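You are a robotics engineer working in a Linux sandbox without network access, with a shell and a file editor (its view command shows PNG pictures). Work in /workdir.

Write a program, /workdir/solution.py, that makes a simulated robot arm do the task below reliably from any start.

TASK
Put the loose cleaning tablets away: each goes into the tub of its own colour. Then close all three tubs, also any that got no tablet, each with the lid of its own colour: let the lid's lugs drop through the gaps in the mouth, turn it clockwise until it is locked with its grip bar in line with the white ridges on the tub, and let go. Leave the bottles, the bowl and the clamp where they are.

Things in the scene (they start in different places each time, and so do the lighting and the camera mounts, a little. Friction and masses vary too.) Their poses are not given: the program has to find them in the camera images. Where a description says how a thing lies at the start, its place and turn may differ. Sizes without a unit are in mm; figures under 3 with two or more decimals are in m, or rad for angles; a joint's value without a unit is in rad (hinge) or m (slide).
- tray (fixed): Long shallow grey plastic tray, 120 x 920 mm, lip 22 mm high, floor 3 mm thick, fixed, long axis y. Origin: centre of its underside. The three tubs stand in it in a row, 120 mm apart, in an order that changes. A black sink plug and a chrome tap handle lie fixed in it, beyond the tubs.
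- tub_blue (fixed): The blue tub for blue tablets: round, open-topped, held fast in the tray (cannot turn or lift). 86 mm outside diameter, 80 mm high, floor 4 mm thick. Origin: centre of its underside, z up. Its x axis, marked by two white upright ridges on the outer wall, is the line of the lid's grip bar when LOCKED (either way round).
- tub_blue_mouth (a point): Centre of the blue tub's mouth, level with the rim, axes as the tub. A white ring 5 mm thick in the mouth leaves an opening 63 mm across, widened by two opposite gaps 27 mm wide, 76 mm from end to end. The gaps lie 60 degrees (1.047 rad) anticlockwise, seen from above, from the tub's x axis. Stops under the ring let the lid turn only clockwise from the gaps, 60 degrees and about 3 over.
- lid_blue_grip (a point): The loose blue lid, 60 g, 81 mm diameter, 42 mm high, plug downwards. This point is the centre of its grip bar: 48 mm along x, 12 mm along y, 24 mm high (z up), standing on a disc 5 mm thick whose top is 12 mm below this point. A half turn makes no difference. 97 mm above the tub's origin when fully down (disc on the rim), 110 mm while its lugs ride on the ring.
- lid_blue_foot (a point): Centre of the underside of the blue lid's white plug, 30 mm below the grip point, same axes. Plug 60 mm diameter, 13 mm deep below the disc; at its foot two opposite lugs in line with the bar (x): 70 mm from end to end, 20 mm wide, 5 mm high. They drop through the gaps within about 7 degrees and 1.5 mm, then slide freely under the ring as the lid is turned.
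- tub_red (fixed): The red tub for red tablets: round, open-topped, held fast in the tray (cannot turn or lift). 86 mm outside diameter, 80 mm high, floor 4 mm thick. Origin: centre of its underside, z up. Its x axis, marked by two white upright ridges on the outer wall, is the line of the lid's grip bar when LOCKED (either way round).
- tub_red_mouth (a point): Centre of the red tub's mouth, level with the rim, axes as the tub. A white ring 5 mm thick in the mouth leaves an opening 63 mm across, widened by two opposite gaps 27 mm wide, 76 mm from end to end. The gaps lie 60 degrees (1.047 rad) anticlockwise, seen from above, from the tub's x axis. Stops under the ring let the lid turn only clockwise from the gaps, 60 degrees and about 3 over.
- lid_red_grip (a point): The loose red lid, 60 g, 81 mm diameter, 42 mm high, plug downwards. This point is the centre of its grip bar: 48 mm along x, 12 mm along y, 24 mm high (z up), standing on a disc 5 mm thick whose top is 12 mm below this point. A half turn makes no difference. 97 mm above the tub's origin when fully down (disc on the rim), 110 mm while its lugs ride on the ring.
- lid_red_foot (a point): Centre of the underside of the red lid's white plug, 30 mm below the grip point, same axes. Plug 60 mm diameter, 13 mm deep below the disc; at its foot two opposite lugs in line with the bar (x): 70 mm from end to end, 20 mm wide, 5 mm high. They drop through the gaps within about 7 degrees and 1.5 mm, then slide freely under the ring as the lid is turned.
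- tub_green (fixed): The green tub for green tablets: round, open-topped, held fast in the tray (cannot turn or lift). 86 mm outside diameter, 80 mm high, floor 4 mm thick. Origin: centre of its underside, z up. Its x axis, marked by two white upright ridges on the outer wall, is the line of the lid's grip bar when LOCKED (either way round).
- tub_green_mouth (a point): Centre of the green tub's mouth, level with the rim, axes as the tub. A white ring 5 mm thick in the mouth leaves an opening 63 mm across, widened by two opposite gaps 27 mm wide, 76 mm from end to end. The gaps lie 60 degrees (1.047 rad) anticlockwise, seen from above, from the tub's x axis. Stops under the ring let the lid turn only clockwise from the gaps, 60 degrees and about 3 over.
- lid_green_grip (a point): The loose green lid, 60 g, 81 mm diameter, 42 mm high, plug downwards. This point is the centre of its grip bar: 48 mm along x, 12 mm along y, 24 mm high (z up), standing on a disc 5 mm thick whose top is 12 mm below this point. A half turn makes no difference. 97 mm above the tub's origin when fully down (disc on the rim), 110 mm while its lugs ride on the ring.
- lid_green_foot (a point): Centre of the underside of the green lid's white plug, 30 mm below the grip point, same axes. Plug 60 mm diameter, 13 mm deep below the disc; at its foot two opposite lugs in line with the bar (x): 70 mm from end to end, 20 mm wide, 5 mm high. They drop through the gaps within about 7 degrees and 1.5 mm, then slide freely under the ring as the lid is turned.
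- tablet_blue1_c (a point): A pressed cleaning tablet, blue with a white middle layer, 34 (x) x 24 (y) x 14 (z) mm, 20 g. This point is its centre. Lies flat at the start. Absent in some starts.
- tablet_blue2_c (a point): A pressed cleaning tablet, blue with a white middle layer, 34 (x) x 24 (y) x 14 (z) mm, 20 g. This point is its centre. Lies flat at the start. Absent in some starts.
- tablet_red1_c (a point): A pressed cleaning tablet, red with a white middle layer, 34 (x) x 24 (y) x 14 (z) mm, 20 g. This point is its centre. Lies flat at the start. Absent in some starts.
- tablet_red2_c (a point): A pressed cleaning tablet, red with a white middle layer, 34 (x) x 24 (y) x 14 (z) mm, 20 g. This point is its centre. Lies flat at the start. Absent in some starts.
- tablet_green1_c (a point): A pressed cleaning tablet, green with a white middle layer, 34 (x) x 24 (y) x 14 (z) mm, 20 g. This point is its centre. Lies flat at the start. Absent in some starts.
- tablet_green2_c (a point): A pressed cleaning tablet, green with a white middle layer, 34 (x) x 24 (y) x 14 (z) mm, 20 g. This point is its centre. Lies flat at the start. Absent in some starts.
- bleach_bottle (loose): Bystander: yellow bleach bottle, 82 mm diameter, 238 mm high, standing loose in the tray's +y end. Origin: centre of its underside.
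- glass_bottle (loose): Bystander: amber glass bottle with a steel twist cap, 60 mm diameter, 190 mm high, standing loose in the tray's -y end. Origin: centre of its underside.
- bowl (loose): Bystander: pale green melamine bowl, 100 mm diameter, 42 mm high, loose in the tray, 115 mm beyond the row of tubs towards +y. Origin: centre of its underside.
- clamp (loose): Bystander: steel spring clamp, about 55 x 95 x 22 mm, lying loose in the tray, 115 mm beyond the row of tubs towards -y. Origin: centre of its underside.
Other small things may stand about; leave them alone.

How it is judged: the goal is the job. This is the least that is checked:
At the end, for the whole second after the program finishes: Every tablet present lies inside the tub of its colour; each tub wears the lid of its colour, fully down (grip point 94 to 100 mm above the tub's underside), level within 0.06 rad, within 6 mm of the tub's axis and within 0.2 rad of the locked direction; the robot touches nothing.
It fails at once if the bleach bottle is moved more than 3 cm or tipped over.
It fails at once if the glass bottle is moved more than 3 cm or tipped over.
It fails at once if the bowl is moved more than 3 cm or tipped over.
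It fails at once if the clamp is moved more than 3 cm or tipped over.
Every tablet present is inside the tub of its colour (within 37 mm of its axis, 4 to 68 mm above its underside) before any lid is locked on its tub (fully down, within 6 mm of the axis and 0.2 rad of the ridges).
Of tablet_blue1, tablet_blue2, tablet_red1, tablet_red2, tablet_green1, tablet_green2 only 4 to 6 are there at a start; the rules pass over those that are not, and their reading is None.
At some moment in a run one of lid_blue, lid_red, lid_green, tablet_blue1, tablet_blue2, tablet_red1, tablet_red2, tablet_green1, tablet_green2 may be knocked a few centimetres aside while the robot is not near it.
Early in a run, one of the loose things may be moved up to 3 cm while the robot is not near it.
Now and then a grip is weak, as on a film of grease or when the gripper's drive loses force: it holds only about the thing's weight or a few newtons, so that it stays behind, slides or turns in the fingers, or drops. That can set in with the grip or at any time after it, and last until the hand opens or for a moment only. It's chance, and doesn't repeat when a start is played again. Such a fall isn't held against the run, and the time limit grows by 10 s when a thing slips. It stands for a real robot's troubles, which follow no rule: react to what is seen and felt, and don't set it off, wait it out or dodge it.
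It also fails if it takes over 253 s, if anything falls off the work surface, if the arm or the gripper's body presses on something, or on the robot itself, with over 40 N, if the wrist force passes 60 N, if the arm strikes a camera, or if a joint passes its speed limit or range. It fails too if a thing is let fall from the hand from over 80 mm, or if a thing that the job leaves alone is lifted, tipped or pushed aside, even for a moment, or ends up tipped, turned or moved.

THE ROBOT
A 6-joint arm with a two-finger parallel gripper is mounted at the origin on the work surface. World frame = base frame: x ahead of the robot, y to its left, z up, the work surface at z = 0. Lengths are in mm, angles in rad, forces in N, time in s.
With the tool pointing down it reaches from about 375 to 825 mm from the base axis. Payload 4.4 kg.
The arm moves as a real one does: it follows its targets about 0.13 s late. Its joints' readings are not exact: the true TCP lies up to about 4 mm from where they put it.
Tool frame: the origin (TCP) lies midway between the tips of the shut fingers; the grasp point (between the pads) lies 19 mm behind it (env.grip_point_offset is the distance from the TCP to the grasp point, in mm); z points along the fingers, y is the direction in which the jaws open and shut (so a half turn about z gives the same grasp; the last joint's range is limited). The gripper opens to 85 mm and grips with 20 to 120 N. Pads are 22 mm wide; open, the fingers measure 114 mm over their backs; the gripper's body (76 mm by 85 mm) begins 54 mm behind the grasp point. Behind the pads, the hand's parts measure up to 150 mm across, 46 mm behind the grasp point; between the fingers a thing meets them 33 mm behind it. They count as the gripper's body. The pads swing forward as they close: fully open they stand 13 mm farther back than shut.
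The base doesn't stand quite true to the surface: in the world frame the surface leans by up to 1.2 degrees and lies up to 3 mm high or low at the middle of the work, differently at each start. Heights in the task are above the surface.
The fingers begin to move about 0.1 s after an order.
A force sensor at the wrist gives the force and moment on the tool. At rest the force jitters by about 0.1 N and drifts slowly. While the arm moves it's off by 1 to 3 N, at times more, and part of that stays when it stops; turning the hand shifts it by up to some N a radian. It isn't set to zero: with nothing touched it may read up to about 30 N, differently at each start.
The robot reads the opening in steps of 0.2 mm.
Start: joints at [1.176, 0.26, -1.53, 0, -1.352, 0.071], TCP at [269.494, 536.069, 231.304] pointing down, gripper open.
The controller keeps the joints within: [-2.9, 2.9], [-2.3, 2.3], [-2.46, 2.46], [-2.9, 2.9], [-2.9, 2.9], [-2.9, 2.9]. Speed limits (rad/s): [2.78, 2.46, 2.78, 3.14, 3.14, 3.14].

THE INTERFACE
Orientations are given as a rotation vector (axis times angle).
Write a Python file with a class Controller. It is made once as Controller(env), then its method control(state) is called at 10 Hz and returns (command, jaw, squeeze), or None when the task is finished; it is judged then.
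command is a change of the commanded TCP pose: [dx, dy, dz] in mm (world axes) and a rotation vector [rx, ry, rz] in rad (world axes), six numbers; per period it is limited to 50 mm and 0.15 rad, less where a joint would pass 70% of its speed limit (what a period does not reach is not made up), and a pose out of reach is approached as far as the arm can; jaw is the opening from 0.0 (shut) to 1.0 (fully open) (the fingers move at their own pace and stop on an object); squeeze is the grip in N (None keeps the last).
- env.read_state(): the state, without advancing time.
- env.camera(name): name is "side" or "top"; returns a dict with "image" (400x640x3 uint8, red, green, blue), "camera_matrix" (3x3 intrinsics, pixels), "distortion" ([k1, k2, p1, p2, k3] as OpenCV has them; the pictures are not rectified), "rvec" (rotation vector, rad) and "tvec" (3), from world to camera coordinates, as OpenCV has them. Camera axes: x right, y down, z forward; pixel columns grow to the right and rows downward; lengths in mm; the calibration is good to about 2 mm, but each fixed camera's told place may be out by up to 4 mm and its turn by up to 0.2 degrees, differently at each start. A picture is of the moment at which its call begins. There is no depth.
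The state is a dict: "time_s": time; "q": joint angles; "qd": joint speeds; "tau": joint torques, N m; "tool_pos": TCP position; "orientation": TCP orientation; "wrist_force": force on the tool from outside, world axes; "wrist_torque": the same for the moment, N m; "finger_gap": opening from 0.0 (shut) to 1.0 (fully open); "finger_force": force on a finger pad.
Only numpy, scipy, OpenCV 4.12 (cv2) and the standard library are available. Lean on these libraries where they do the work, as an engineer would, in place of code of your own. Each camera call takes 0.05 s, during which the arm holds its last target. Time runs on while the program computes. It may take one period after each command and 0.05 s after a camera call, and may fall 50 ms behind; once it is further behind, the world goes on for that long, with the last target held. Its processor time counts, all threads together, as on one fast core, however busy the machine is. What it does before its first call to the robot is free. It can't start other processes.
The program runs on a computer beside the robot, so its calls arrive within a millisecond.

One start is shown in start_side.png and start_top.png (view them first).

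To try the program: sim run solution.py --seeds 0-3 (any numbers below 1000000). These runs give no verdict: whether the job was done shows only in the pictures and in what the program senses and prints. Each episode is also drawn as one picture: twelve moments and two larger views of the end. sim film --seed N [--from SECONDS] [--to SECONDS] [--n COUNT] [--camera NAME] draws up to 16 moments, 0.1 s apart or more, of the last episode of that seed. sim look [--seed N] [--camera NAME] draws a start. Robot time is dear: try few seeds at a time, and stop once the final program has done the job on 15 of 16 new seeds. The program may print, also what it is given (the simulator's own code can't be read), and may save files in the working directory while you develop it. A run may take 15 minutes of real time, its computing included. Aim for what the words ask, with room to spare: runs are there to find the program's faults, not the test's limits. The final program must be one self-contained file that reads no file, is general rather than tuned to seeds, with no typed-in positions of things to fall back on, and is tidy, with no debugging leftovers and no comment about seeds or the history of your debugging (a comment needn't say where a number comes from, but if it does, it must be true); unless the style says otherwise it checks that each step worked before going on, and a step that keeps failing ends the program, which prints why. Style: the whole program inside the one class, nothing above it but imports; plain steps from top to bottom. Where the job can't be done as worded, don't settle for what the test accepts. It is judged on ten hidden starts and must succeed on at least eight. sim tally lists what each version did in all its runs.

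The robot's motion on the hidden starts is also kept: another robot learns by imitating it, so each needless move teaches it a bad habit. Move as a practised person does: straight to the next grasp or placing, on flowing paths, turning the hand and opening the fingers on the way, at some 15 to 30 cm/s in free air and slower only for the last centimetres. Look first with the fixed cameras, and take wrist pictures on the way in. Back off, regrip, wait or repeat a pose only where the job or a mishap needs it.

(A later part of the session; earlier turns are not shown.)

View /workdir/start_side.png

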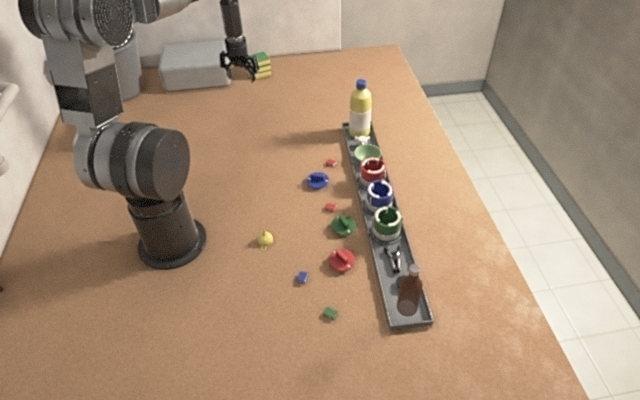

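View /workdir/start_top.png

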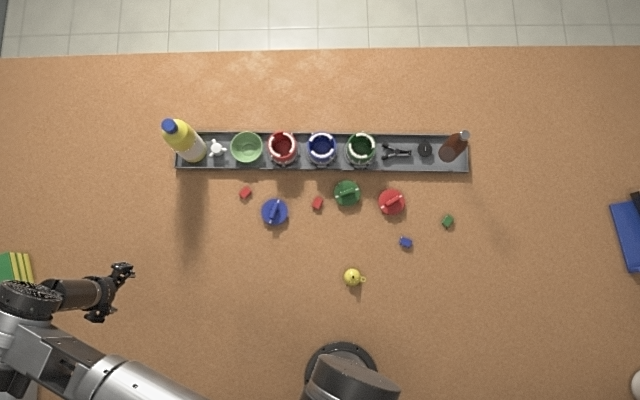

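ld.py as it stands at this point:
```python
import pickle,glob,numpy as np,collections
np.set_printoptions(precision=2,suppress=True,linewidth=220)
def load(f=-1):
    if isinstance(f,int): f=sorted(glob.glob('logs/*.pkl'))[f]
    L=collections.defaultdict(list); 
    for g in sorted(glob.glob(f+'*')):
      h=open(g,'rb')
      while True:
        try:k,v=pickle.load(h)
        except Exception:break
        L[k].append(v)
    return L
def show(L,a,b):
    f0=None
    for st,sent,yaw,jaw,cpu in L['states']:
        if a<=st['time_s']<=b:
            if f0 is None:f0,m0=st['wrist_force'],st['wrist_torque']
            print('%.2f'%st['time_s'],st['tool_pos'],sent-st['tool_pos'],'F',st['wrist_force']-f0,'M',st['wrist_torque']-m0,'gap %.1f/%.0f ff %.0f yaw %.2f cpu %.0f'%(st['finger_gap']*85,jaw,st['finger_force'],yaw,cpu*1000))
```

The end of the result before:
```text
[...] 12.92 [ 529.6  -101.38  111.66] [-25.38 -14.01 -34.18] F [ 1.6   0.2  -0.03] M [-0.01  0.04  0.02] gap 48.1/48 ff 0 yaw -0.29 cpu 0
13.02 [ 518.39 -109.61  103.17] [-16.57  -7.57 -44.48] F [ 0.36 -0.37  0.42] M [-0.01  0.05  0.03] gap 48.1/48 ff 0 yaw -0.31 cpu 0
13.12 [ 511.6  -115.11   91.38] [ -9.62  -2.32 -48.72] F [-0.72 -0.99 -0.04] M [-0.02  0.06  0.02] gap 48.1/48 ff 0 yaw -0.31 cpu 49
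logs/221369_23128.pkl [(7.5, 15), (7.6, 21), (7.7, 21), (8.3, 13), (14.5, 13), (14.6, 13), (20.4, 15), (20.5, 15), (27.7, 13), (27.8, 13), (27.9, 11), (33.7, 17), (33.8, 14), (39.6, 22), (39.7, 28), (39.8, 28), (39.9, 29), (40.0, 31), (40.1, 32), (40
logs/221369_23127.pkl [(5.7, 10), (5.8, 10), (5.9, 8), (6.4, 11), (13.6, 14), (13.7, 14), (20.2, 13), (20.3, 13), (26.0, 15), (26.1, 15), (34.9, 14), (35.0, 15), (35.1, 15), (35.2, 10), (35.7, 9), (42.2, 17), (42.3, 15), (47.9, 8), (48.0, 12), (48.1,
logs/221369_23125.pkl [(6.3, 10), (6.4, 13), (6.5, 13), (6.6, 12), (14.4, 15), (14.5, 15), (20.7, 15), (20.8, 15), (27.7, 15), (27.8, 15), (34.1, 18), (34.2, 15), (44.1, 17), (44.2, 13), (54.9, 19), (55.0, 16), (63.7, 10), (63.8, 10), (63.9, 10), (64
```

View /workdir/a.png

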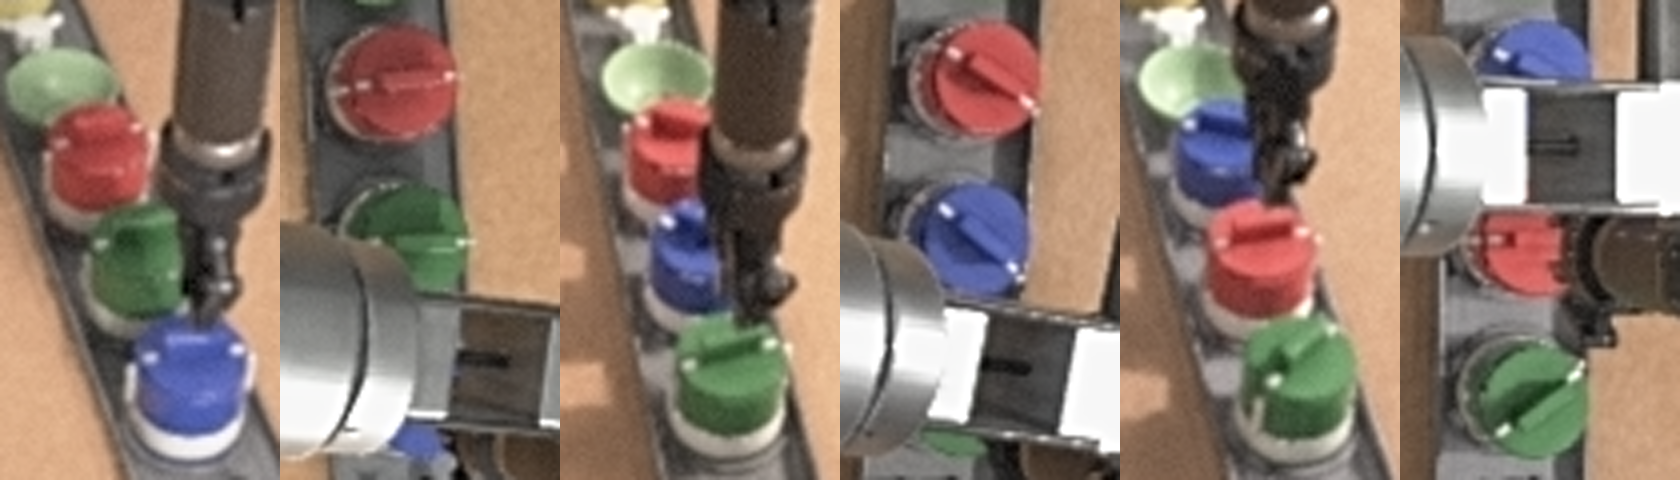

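```bash
cd /workdir; python3 -c "
from ld import *
show(load('logs/221369_23128.pkl'),38.3,41.2);print();show(load('logs/221369_23127.pkl'),46.6,49.2);print();show(load('logs/221369_23127.pkl'),54.8,58.4);print();show(load('logs/221369_23125.pkl'),55,58.4)
" | cut -c1-150
```

```text
38.32 [ 635.87 -145.97   96.76] [-0.02 -0.25 -3.76] F [0. 0. 0.] M [0. 0. 0.] gap 11.0/0 ff 40 yaw -1.44 cpu 1
38.42 [ 635.83 -145.97   95.12] [ 0.04 -0.25 -3.24] F [ 0.02  0.25 -0.24] M [-0.   -0.01 -0.  ] gap 11.0/0 ff 40 yaw -1.44 cpu 0
38.52 [ 635.86 -145.98   93.68] [ 0.02 -0.24 -2.45] F [ 0.11 -0.13  0.31] M [-0.01 -0.01 -0.01] gap 11.0/0 ff 40 yaw -1.44 cpu 2
38.62 [ 635.86 -145.98   92.54] [ 0.02 -0.24 -1.31] F [ 0.13 -0.29  0.1 ] M [-0.01 -0.   -0.01] gap 11.0/0 ff 40 yaw -1.44 cpu 0
38.72 [ 635.85 -145.98   91.83] [ 0.02 -0.24 -0.6 ] F [ 0.19  0.02 -0.11] M [-0.01 -0.   -0.  ] gap 11.0/0 ff 40 yaw -1.44 cpu 0
38.82 [ 635.87 -145.99   91.68] [ 0.03 -0.23 -0.45] F [-0.04  0.08  0.69] M [ 0.01  0.06 -0.  ] gap 11.0/0 ff 40 yaw -1.46 cpu 93
39.02 [ 635.93 -145.99   91.68] [ 0.04 -0.22 -0.45] F [ 0.04 -0.34  0.91] M [-0.04  0.06  0.  ] gap 11.0/0 ff 40 yaw -1.50 cpu 0
39.12 [ 635.93 -145.99   91.68] [ 0.16 -0.21 -0.45] F [ 0.02 -0.22  1.1 ] M [-0.06  0.05  0.01] gap 11.0/0 ff 40 yaw -1.57 cpu 2
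39.22 [ 635.93 -145.99   91.68] [ 0.32 -0.22 -0.44] F [ 0.34 -0.19  1.29] M [-0.06  0.06  0.01] gap 11.0/0 ff 40 yaw -1.67 cpu 0
39.32 [ 635.93 -145.99   91.68] [ 0.5  -0.25 -0.44] F [-0.28 -0.32  0.81] M [-0.07  0.07  0.01] gap 11.0/0 ff 40 yaw -1.78 cpu 0
39.42 [ 635.94 -145.99   91.68] [ 0.68 -0.3  -0.44] F [-0.41 -0.46  1.73] M [-0.07  0.09  0.01] gap 11.0/0 ff 40 yaw -1.90 cpu 0
39.52 [ 635.93 -146.     91.68] [ 0.88 -0.37 -0.44] F [-0.63 -0.87  2.05] M [-0.09  0.11  0.01] gap 11.0/0 ff 40 yaw -2.03 cpu 0
39.62 [ 635.92 -146.01   91.5 ] [ 1.07 -0.46  0.22] F [-1.11  0.55 22.59] M [0.11 0.31 0.21] gap 11.0/0 ff 43 yaw -2.15 cpu 0
39.72 [ 635.92 -146.02   91.48] [ 1.2  -0.56  0.85] F [-2.41  0.29 28.4 ] M [0.11 0.34 0.26] gap 11.0/0 ff 44 yaw -2.26 cpu 0
39.82 [ 635.92 -146.02   91.48] [ 1.3  -0.68  1.47] F [-1.93  0.56 28.49] M [0.16 0.34 0.25] gap 11.0/0 ff 44 yaw -2.36 cpu 0
39.92 [ 635.9  -146.02   91.48] [ 1.39 -0.77  2.12] F [-3.1   0.5  29.62] M [0.22 0.65 0.28] gap 11.0/0 ff 44 yaw -2.43 cpu 0
40.02 [ 635.88 -146.01   91.48] [ 1.38 -0.83  2.83] F [-6.34  0.68 31.83] M [0.32 1.17 0.33] gap 11.0/0 ff 44 yaw -2.47 cpu 0
40.12 [ 635.86 -146.01   91.48] [ 1.28 -0.85  3.55] F [-7.99  1.53 32.55] M [0.4  1.57 0.36] gap 11.0/0 ff 45 yaw -2.49 cpu 0
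40.22 [ 635.83 -146.01   91.47] [ 1.13 -0.86  4.3 ] F [-9.64  2.11 33.51] M [0.47 1.84 0.38] gap 11.0/0 ff 45 yaw -2.49 cpu 0
40.32 [ 635.71 -145.99   91.48] [ 1.25 -0.88  4.29] F [-2.94  1.05 29.7 ] M [0.27 0.6  0.27] gap 11.0/25 ff 44 yaw -2.49 cpu 102
40.52 [ 635.64 -145.97   91.48] [ 1.32 -0.9   4.28] F [ 0.18  0.28 27.83] M [0.18 0.01 0.23] gap 11.0/25 ff 44 yaw -2.49 cpu 123
40.72 [ 634.11 -145.69   91.26] [ 2.81 -1.18  7.81] F [-0.35  0.09  0.48] M [ 0.    0.01 -0.03] gap 25.0/36 ff 0 yaw -2.49 cpu 4
40.82 [ 634.19 -145.7    92.19] [ 2.64 -1.18 12.11] F [-0.34  0.25  0.53] M [ 0.    0.01 -0.02] gap 25.0/36 ff 0 yaw -2.49 cpu 1
40.92 [ 634.68 -145.78   94.42] [ 2.03 -1.12 18.38] F [-0.23  0.39  0.29] M [ 0.   -0.   -0.01] gap 35.7/36 ff 0 yaw -2.49 cpu 0
41.02 [ 634.9  -145.81   99.09] [ 0.64 -0.12 23.7 ] F [0.02 0.51 0.11] M [ 0.   -0.   -0.02] gap 36.0/36 ff 0 yaw -2.49 cpu 1
41.12 [ 635.17 -145.84  107.89] [-5.59  5.61 22.14] F [-0.88  0.36  0.12] M [ 0.   -0.   -0.02] gap 36.0/36 ff 0 yaw -2.47 cpu 0

46.62 [645.67 -19.2   97.29] [ 0.01  0.   -3.26] F [0. 0. 0.] M [0. 0. 0.] gap 11.0/0 ff 40 yaw 0.37 cpu 0
46.73 [645.7  -19.2   95.85] [-0.02  0.01 -2.5 ] F [-0.2   0.29  0.13] M [ 0.  0. -0.] gap 11.0/0 ff 40 yaw 0.37 cpu 0
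46.83 [645.7  -19.21  94.71] [-0.02  0.02 -1.36] F [-0.35  0.24  0.24] M [-0.01 -0.01 -0.01] gap 11.0/0 ff 40 yaw 0.37 cpu 0
46.92 [645.69 -19.21  93.98] [-0.    0.02 -0.63] F [0.35 0.08 0.21] M [-0.  0. -0.] gap 11.0/0 ff 40 yaw 0.37 cpu 0
47.02 [645.72 -19.21  93.81] [-0.03  0.01 -0.46] F [0.2  0.3  0.34] M [-0.01 -0.   -0.01] gap 11.0/0 ff 40 yaw 0.35 cpu 70
47.23 [645.76 -19.21  93.81] [-0.06 -0.01 -0.45] F [0.07 0.18 0.26] M [-0.  0. -0.] gap 11.0/0 ff 40 yaw 0.31 cpu 0
47.33 [645.76 -19.21  93.81] [-0.06 -0.03 -0.46] F [0.14 0.1  0.17] M [ 0.  0. -0.] gap 11.0/0 ff 40 yaw 0.24 cpu 0
47.42 [645.77 -19.21  93.82] [-0.07 -0.08 -0.46] F [-0.11 -0.3   0.57] M [-0.01 -0.01 -0.  ] gap 11.0/0 ff 40 yaw 0.14 cpu 0
47.52 [645.78 -19.21  93.81] [-0.07 -0.13 -0.46] F [-0.36  0.56  0.82] M [-0.   -0.02 -0.  ] gap 11.0/0 ff 40 yaw 0.03 cpu 0
47.62 [645.79 -19.22  93.81] [-0.08 -0.17 -0.45] F [-0.4   0.3   0.24] M [-0.   -0.04  0.01] gap 11.0/0 ff 40 yaw -0.09 cpu 2
47.73 [645.78 -19.21  93.81] [-0.08 -0.23 -0.45] F [-0.99 -0.81  0.92] M [-0.17  0.1   0.01] gap 11.0/0 ff 40 yaw -0.22 cpu 0
47.83 [645.75 -19.25  93.79] [-0.07 -0.28 -0.44] F [-3.23 -3.96  0.85] M [-0.71  0.56  0.05] gap 11.0/0 ff 40 yaw -0.34 cpu 2
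47.92 [645.71 -19.28  93.78] [-0.13 -0.36 -0.43] F [-5.94 -5.56  0.07] M [-1.37  1.11  0.09] gap 11.0/0 ff 40 yaw -0.45 cpu 0
48.02 [645.67 -19.31  93.76] [-0.23 -0.54 -0.42] F [-8.2  -9.88  0.13] M [-2.02  1.65  0.13] gap 11.0/0 ff 40 yaw -0.55 cpu 0
48.12 [645.48 -19.35  93.61] [-0.19 -0.77 -0.27] F [ -8.16 -12.52   1.11] M [-2.48  1.66  0.14] gap 11.0/0 ff 40 yaw -0.62 cpu 0
48.23 [644.9  -19.36  93.13] [ 0.29 -1.    0.2 ] F [ -6.02 -11.63  -0.11] M [-2.49  1.01  0.13] gap 11.0/0 ff 41 yaw -0.66 cpu 0
48.33 [644.71 -19.42  92.97] [ 0.43 -1.16  0.36] F [ -5.11 -11.58   0.41] M [-2.53  0.86  0.13] gap 11.0/0 ff 40 yaw -0.68 cpu 0
48.42 [644.69 -19.71  92.96] [ 0.44 -0.94  0.37] F [-2.72 -5.58  0.34] M [-1.32  0.37  0.08] gap 11.0/0 ff 40 yaw -0.68 cpu 0
48.52 [644.69 -19.77  92.95] [ 0.45 -0.88  0.38] F [-2.23 -4.7   0.38] M [-1.1   0.28  0.07] gap 11.0/25 ff 40 yaw -0.68 cpu 79
48.73 [644.69 -19.8   92.95] [ 0.45 -0.85  0.38] F [-2.75 -4.4   0.05] M [-1.05  0.38  0.1 ] gap 11.0/25 ff 40 yaw -0.68 cpu 115
48.92 [644.72 -19.75  92.97] [ 0.38 -0.94  3.72] F [-0.31  0.37  0.7 ] M [-0.05 -0.17  0.04] gap 25.0/36 ff 0 yaw -0.68 cpu 9
49.02 [644.73 -19.75  92.97] [ 0.32 -1.01  9.07] F [-0.19  0.37  0.8 ] M [-0.05 -0.17  0.04] gap 25.0/36 ff 0 yaw -0.68 cpu 0
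49.12 [644.74 -19.75  93.  ] [ 0.23 -1.11 17.79] F [-0.35  0.48  0.58] M [-0.06 -0.16  0.03] gap 35.7/36 ff 0 yaw -0.68 cpu 0

54.88 [639.57  91.64 147.36] [ 13.08   5.   -13.73] F [0. 0. 0.] M [0. 0. 0.] gap 11.0/0 ff 40 yaw 0.49 cpu 0
54.98 [648.58  96.91 145.  ] [  3.4    0.17 -14.95] F [ 0.37 -0.69 -0.18] M [ 0.01 -0.03 -0.01] gap 11.0/0 ff 40 yaw 0.49 cpu 68
55.17 [651.37  97.79 135.87] [ 0.03 -0.33 -8.98] F [-0.27 -0.8  -0.91] M [-0.02  0.02  0.  ] gap 11.0/0 ff 40 yaw 0.49 cpu 2
55.27 [651.93  97.57 135.13] [ -1.05   0.24 -11.03] F [-0.45 -0.58 -0.34] M [-0.02  0.06  0.  ] gap 11.0/0 ff 40 yaw 0.49 cpu 0
55.38 [654.79  98.2  134.9 ] [ -4.36  -0.09 -13.24] F [ 0.34 -0.92 -0.44] M [-0.02 -0.   -0.  ] gap 11.0/0 ff 40 yaw 0.49 cpu 0
55.48 [654.23  98.75 131.34] [ -4.19  -0.37 -11.83] F [ 0.44 -0.29 -0.33] M [-0.01  0.01 -0.01] gap 11.0/0 ff 40 yaw 0.49 cpu 0
55.58 [651.72  98.76 125.55] [-2.04 -0.15 -7.94] F [ 0.75 -0.75 -1.56] M [-0.01  0.04 -0.01] gap 11.0/0 ff 40 yaw 0.49 cpu 0
55.67 [649.96  98.71 120.76] [-0.59  0.11 -4.81] F [-0.21 -0.31 -1.16] M [-0.02  0.03  0.01] gap 11.0/0 ff 40 yaw 0.49 cpu 0
55.77 [649.49  98.84 118.05] [-0.39  0.16 -3.57] F [-0.01 -0.42 -0.6 ] M [-0.01  0.02  0.  ] gap 11.0/0 ff 40 yaw 0.49 cpu 2
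55.88 [649.52  99.07 116.68] [-0.66  0.08 -3.49] F [ 0.05 -0.37 -0.31] M [-0.02  0.02 -0.  ] gap 11.0/0 ff 40 yaw 0.49 cpu 1
55.98 [649.47  99.3  115.68] [-0.82 -0.   -3.63] F [-0.37 -0.69 -0.49] M [-0.02  0.03 -0.01] gap 11.0/0 ff 40 yaw 0.49 cpu 3
56.08 [649.24  99.47 114.55] [-0.77 -0.05 -3.5 ] F [-0.12 -0.72 -0.71] M [-0.01  0.02 -0.  ] gap 11.0/0 ff 40 yaw 0.49 cpu 2
56.17 [648.95  99.58 113.26] [-0.65 -0.05 -3.08] F [-0.01 -0.46 -0.49] M [-0.01  0.02 -0.  ] gap 11.0/0 ff 40 yaw 0.49 cpu 0
56.27 [648.67  99.68 111.97] [-0.42 -0.11 -2.57] F [-0.41 -0.5  -0.77] M [-0.01  0.02 -0.  ] gap 11.0/0 ff 40 yaw 0.49 cpu 0
56.38 [648.45  99.78 110.87] [-0.19 -0.2  -2.15] F [ 0.25 -0.73 -0.67] M [-0.01  0.03 -0.01] gap 11.0/0 ff 40 yaw 0.49 cpu 2
56.48 [648.36  99.83 110.05] [-0.09 -0.24 -1.93] F [-0.09 -0.44 -0.9 ] M [-0.01  0.03 -0.  ] gap 11.0/0 ff 40 yaw 0.49 cpu 1
56.58 [648.39  99.85 109.43] [-0.12 -0.26 -1.84] F [-0.2  -0.34 -0.49] M [-0.01  0.03  0.  ] gap 11.0/0 ff 40 yaw 0.49 cpu 0
56.67 [648.44  99.85 108.88] [-0.17 -0.26 -1.78] F [-0.08 -0.44 -0.71] M [-0.01  0.03  0.  ] gap 11.0/0 ff 40 yaw 0.49 cpu 0
56.77 [648.45  99.86 108.32] [-0.17 -0.26 -1.73] F [-0.06 -0.86 -0.65] M [-0.01  0.02 -0.  ] gap 11.0/0 ff 40 yaw 0.49 cpu 3
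56.88 [648.44  99.86 107.79] [-0.15 -0.25 -1.7 ] F [ 0.2  -0.59 -0.88] M [-0.01  0.02  0.  ] gap 11.0/0 ff 40 yaw 0.49 cpu 0
56.98 [648.43  99.86 107.27] [-0.14 -0.24 -1.68] F [ 0.12 -0.65 -0.61] M [-0.01  0.02  0.  ] gap 11.0/0 ff 40 yaw 0.49 cpu 0
57.08 [648.44  99.86 106.78] [-0.14 -0.24 -1.69] F [ 0.07 -0.67 -0.5 ] M [-0.02  0.03  0.  ] gap 11.0/0 ff 40 yaw 0.49 cpu 0
57.17 [648.47  99.85 106.34] [-0.17 -0.22 -1.75] F [-0.43 -1.98  1.98] M [-0.21  0.06  0.  ] gap 11.0/0 ff 40 yaw 0.49 cpu 0
57.27 [648.53  99.84 106.08] [-0.25 -0.24  0.29] F [-1.8  -4.19  7.3 ] M [-0.51  0.3   0.03] gap 11.0/0 ff 41 yaw 0.49 cpu 0
57.38 [648.55  99.84 105.98] [-0.3  -0.27  3.66] F [-1.85 -4.59  8.42] M [-0.6   0.29  0.04] gap 11.0/0 ff 41 yaw 0.49 cpu 81
57.58 [648.56  99.83 105.98] [-0.34 -0.34  8.84] F [-1.91 -4.58  8.48] M [-0.59  0.29  0.03] gap 11.0/0 ff 41 yaw 0.49 cpu 0
57.67 [648.55  99.84 105.97] [-0.05 -0.78 14.6 ] F [-1.87 -4.67  8.51] M [-0.59  0.29  0.03] gap 11.0/0 ff 41 yaw 0.49 cpu 0
57.77 [646.67  99.48 106.23] [ 2.67 -1.43 18.24] F [ 0.04 -0.82 -0.74] M [-0.04 -0.01  0.01] gap 11.0/0 ff 40 yaw 0.49 cpu 0
57.88 [643.29  98.78 109.09] [ 6.99 -1.8  18.02] F [-1.28 -0.71 -0.81] M [-0.01  0.07  0.  ] gap 11.0/0 ff 40 yaw 0.49 cpu 0
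57.98 [644.94  99.15 116.66] [ 5.36 -2.13  7.47] F [-1.28 -0.78 -0.98] M [-0.01  0.04 -0.01] gap 11.0/0 ff 40 yaw 0.49 cpu 0
58.08 [649.34 100.1  124.93] [ 0.97 -3.09 -0.59] F [ 0.42 -0.46 -0.12] M [-0.01  0.01  0.  ] gap 11.0/0 ff 40 yaw 0.49 cpu 0
58.17 [651.43 100.52 127.46] [-1.16 -3.54 -0.35] F [ 0.07 -0.23 -0.8 ] M [ 0.01  0.01 -0.01] gap 11.0/0 ff 40 yaw 0.49 cpu 0
58.27 [651.54  99.72 127.44] [-1.6  -2.56 -3.26] F [-0.01 -0.77 -0.67] M [-0.01  0.   -0.  ] gap 11.0/0 ff 40 yaw 0.49 cpu 80

55.01 [371.08 292.04  24.61] [-0.03 -0.35  8.18] F [0. 0. 0.] M [0. 0. 0.] gap 11.0/0 ff 43 yaw 1.37 cpu 0
55.11 [371.07 292.05  24.69] [ 0.11 -0.39 16.89] F [ -0.99  -0.44 -15.87] M [-0.11  0.07  0.02] gap 11.0/0 ff 40 yaw 1.37 cpu 2
55.21 [369.24 290.41  26.92] [ 2.15  1.21 27.91] F [ -1.38  -0.69 -18.35] M [-0.16  0.04  0.03] gap 11.0/0 ff 40 yaw 1.37 cpu 0
55.31 [366.89 288.35  33.93] [ 5.7   1.36 35.29] F [ -0.43  -0.39 -17.74] M [-0.15  0.02  0.02] gap 11.0/0 ff 40 yaw 1.36 cpu 0
55.41 [365.99 287.66  46.63] [10.79 -5.55 34.07] F [ -1.67  -1.84 -16.89] M [-0.17  0.05  0.03] gap 11.0/0 ff 40 yaw 1.36 cpu 0
55.51 [369.03 289.62  64.41] [ 15.16 -21.25  25.09] F [ -1.74  -0.28 -17.6 ] M [-0.1   0.06  0.03] gap 11.0/0 ff 40 yaw 1.35 cpu 1
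55.61 [375.77 286.79  81.01] [ 18.64 -37.51  14.29] F [ -1.68   0.67 -16.15] M [-0.07  0.06  0.03] gap 11.0/0 ff 40 yaw 1.34 cpu 0
55.71 [383.99 274.6   91.53] [ 22.7  -48.37   6.83] F [ -0.93  -0.39 -17.78] M [-0.1   0.05  0.03] gap 11.0/0 ff 40 yaw 1.33 cpu 0
55.81 [394.06 256.46  97.67] [ 25.21 -53.86   2.77] F [ -0.34  -0.59 -16.64] M [-0.11  0.05  0.03] gap 11.0/0 ff 40 yaw 1.31 cpu 0
55.91 [405.89 234.69 101.41] [ 25.97 -55.72   1.12] F [ -1.34   0.62 -17.4 ] M [-0.13  0.03  0.02] gap 11.0/0 ff 40 yaw 1.28 cpu 0
56.01 [417.24 210.5  102.91] [ 27.2  -55.15   1.7 ] F [ -1.93  -0.64 -17.24] M [-0.16  0.05  0.02] gap 11.0/0 ff 40 yaw 1.26 cpu 0
56.11 [428.8  186.3  104.57] [ 28.23 -54.58   2.13] F [ -0.32  -1.36 -17.72] M [-0.15  0.06  0.01] gap 11.0/0 ff 40 yaw 1.23 cpu 0
56.21 [442.19 163.24 108.63] [ 27.44 -55.14   0.15] F [ -0.43  -2.21 -17.37] M [-0.14  0.04  0.01] gap 11.0/0 ff 40 yaw 1.20 cpu 0
56.31 [455.68 140.21 112.44] [ 26.55 -55.73  -1.57] F [ -1.94  -1.48 -18.42] M [-0.15  0.04  0.01] gap 11.0/0 ff 40 yaw 1.17 cpu 0
56.41 [468.39 116.8  114.85] [ 26.43 -55.95  -1.89] F [ -1.01  -1.22 -17.4 ] M [-0.15  0.05  0.01] gap 11.8/0 ff 7 yaw 1.14 cpu 0
56.51 [480.78  93.03 116.57] [ 26.65 -55.79  -1.53] F [ -1.25  -1.25 -17.76] M [-0.15  0.06  0.  ] gap 11.8/0 ff 4 yaw 1.11 cpu 1
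56.61 [493.24  69.13 118.37] [ 26.8  -55.51  -1.24] F [ -1.53  -1.64 -17.95] M [-0.14  0.06  0.  ] gap 10.3/0 ff 44 yaw 1.08 cpu 0
56.71 [505.8   45.44 120.43] [ 26.85 -55.45  -1.21] F [ -0.01  -0.03 -18.7 ] M [-0.14  0.06  0.01] gap 10.3/0 ff 44 yaw 1.05 cpu 1
56.81 [518.44  21.76 122.65] [ 27.16 -55.21  -1.3 ] F [ -0.72  -0.67 -16.84] M [-0.14  0.05  0.  ] gap 10.3/0 ff 44 yaw 1.03 cpu 0
56.91 [531.08  -1.9  124.9 ] [ 29.44 -53.74  -1.14] F [ -0.19  -1.   -16.13] M [-0.14  0.06  0.  ] gap 10.3/0 ff 44 yaw 1.01 cpu 0
57.01 [543.99 -25.32 127.25] [ 33.78 -50.73  -0.75] F [ -1.65  -0.91 -16.91] M [-0.14  0.07 -0.  ] gap 10.3/0 ff 44 yaw 0.99 cpu 0
57.11 [558.23 -47.82 130.02] [ 39.09 -46.41  -0.47] F [ -1.53  -1.92 -16.27] M [-0.15  0.09 -0.01] gap 10.3/0 ff 44 yaw 0.98 cpu 0
57.21 [574.76 -68.71 133.23] [ 43.96 -40.9   -0.39] F [ -1.25   0.77 -18.44] M [-0.15  0.09 -0.  ] gap 10.3/0 ff 44 yaw 0.97 cpu 0
57.31 [593.64 -87.46 136.57] [ 44.72 -33.73  -1.  ] F [ -1.24  -0.64 -18.47] M [-0.16  0.09 -0.01] gap 10.3/0 ff 44 yaw 0.97 cpu 0
57.41 [ 614.34 -103.56  139.69] [ 39.97 -26.92  -2.97] F [ -2.01  -2.15 -16.57] M [-0.16  0.05 -0.  ] gap 10.3/0 ff 44 yaw 0.97 cpu 0
57.51 [ 634.65 -116.38  141.69] [ 31.73 -21.13  -5.58] F [ -1.26  -1.38 -16.72] M [-0.16  0.03 -0.  ] gap 10.3/0 ff 44 yaw 0.97 cpu 0
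57.61 [ 651.87 -126.32  142.03] [ 22.72 -16.    -8.62] F [ -1.99  -0.8  -17.79] M [-0.15  0.01 -0.01] gap 10.3/0 ff 44 yaw 0.97 cpu 0
57.71 [ 665.05 -133.85  141.01] [ 12.7  -10.34 -13.08] F [ -0.32  -0.47 -16.48] M [-0.16  0.02 -0.01] gap 10.3/0 ff 44 yaw 0.97 cpu 2
57.81 [ 674.44 -139.24  138.67] [  2.85  -4.98 -12.87] F [ -0.31  -1.   -16.81] M [-0.15  0.01 -0.01] gap 10.3/0 ff 44 yaw 0.97 cpu 55
58.01 [ 677.41 -143.01  129.88] [-0.51 -1.24 -5.95] F [ -1.73  -0.6  -17.97] M [-0.13  0.04  0.  ] gap 10.3/0 ff 44 yaw 0.97 cpu 0
58.11 [ 677.31 -143.36  129.71] [-0.76 -0.92 -7.43] F [ -1.52  -0.97 -17.22] M [-0.14  0.05 -0.01] gap 10.3/0 ff 44 yaw 0.97 cpu 1
58.21 [ 678.13 -143.68  129.74] [-1.9  -0.61 -8.91] F [ -1.81  -0.56 -17.43] M [-0.13  0.06 -0.01] gap 10.3/0 ff 44 yaw 0.97 cpu 0
58.31 [ 679.51 -144.04  129.13] [-3.55 -0.27 -9.57] F [ -1.23  -0.58 -17.42] M [-0.13  0.04 -0.01] gap 10.3/0 ff 44 yaw 0.97 cpu 0
```

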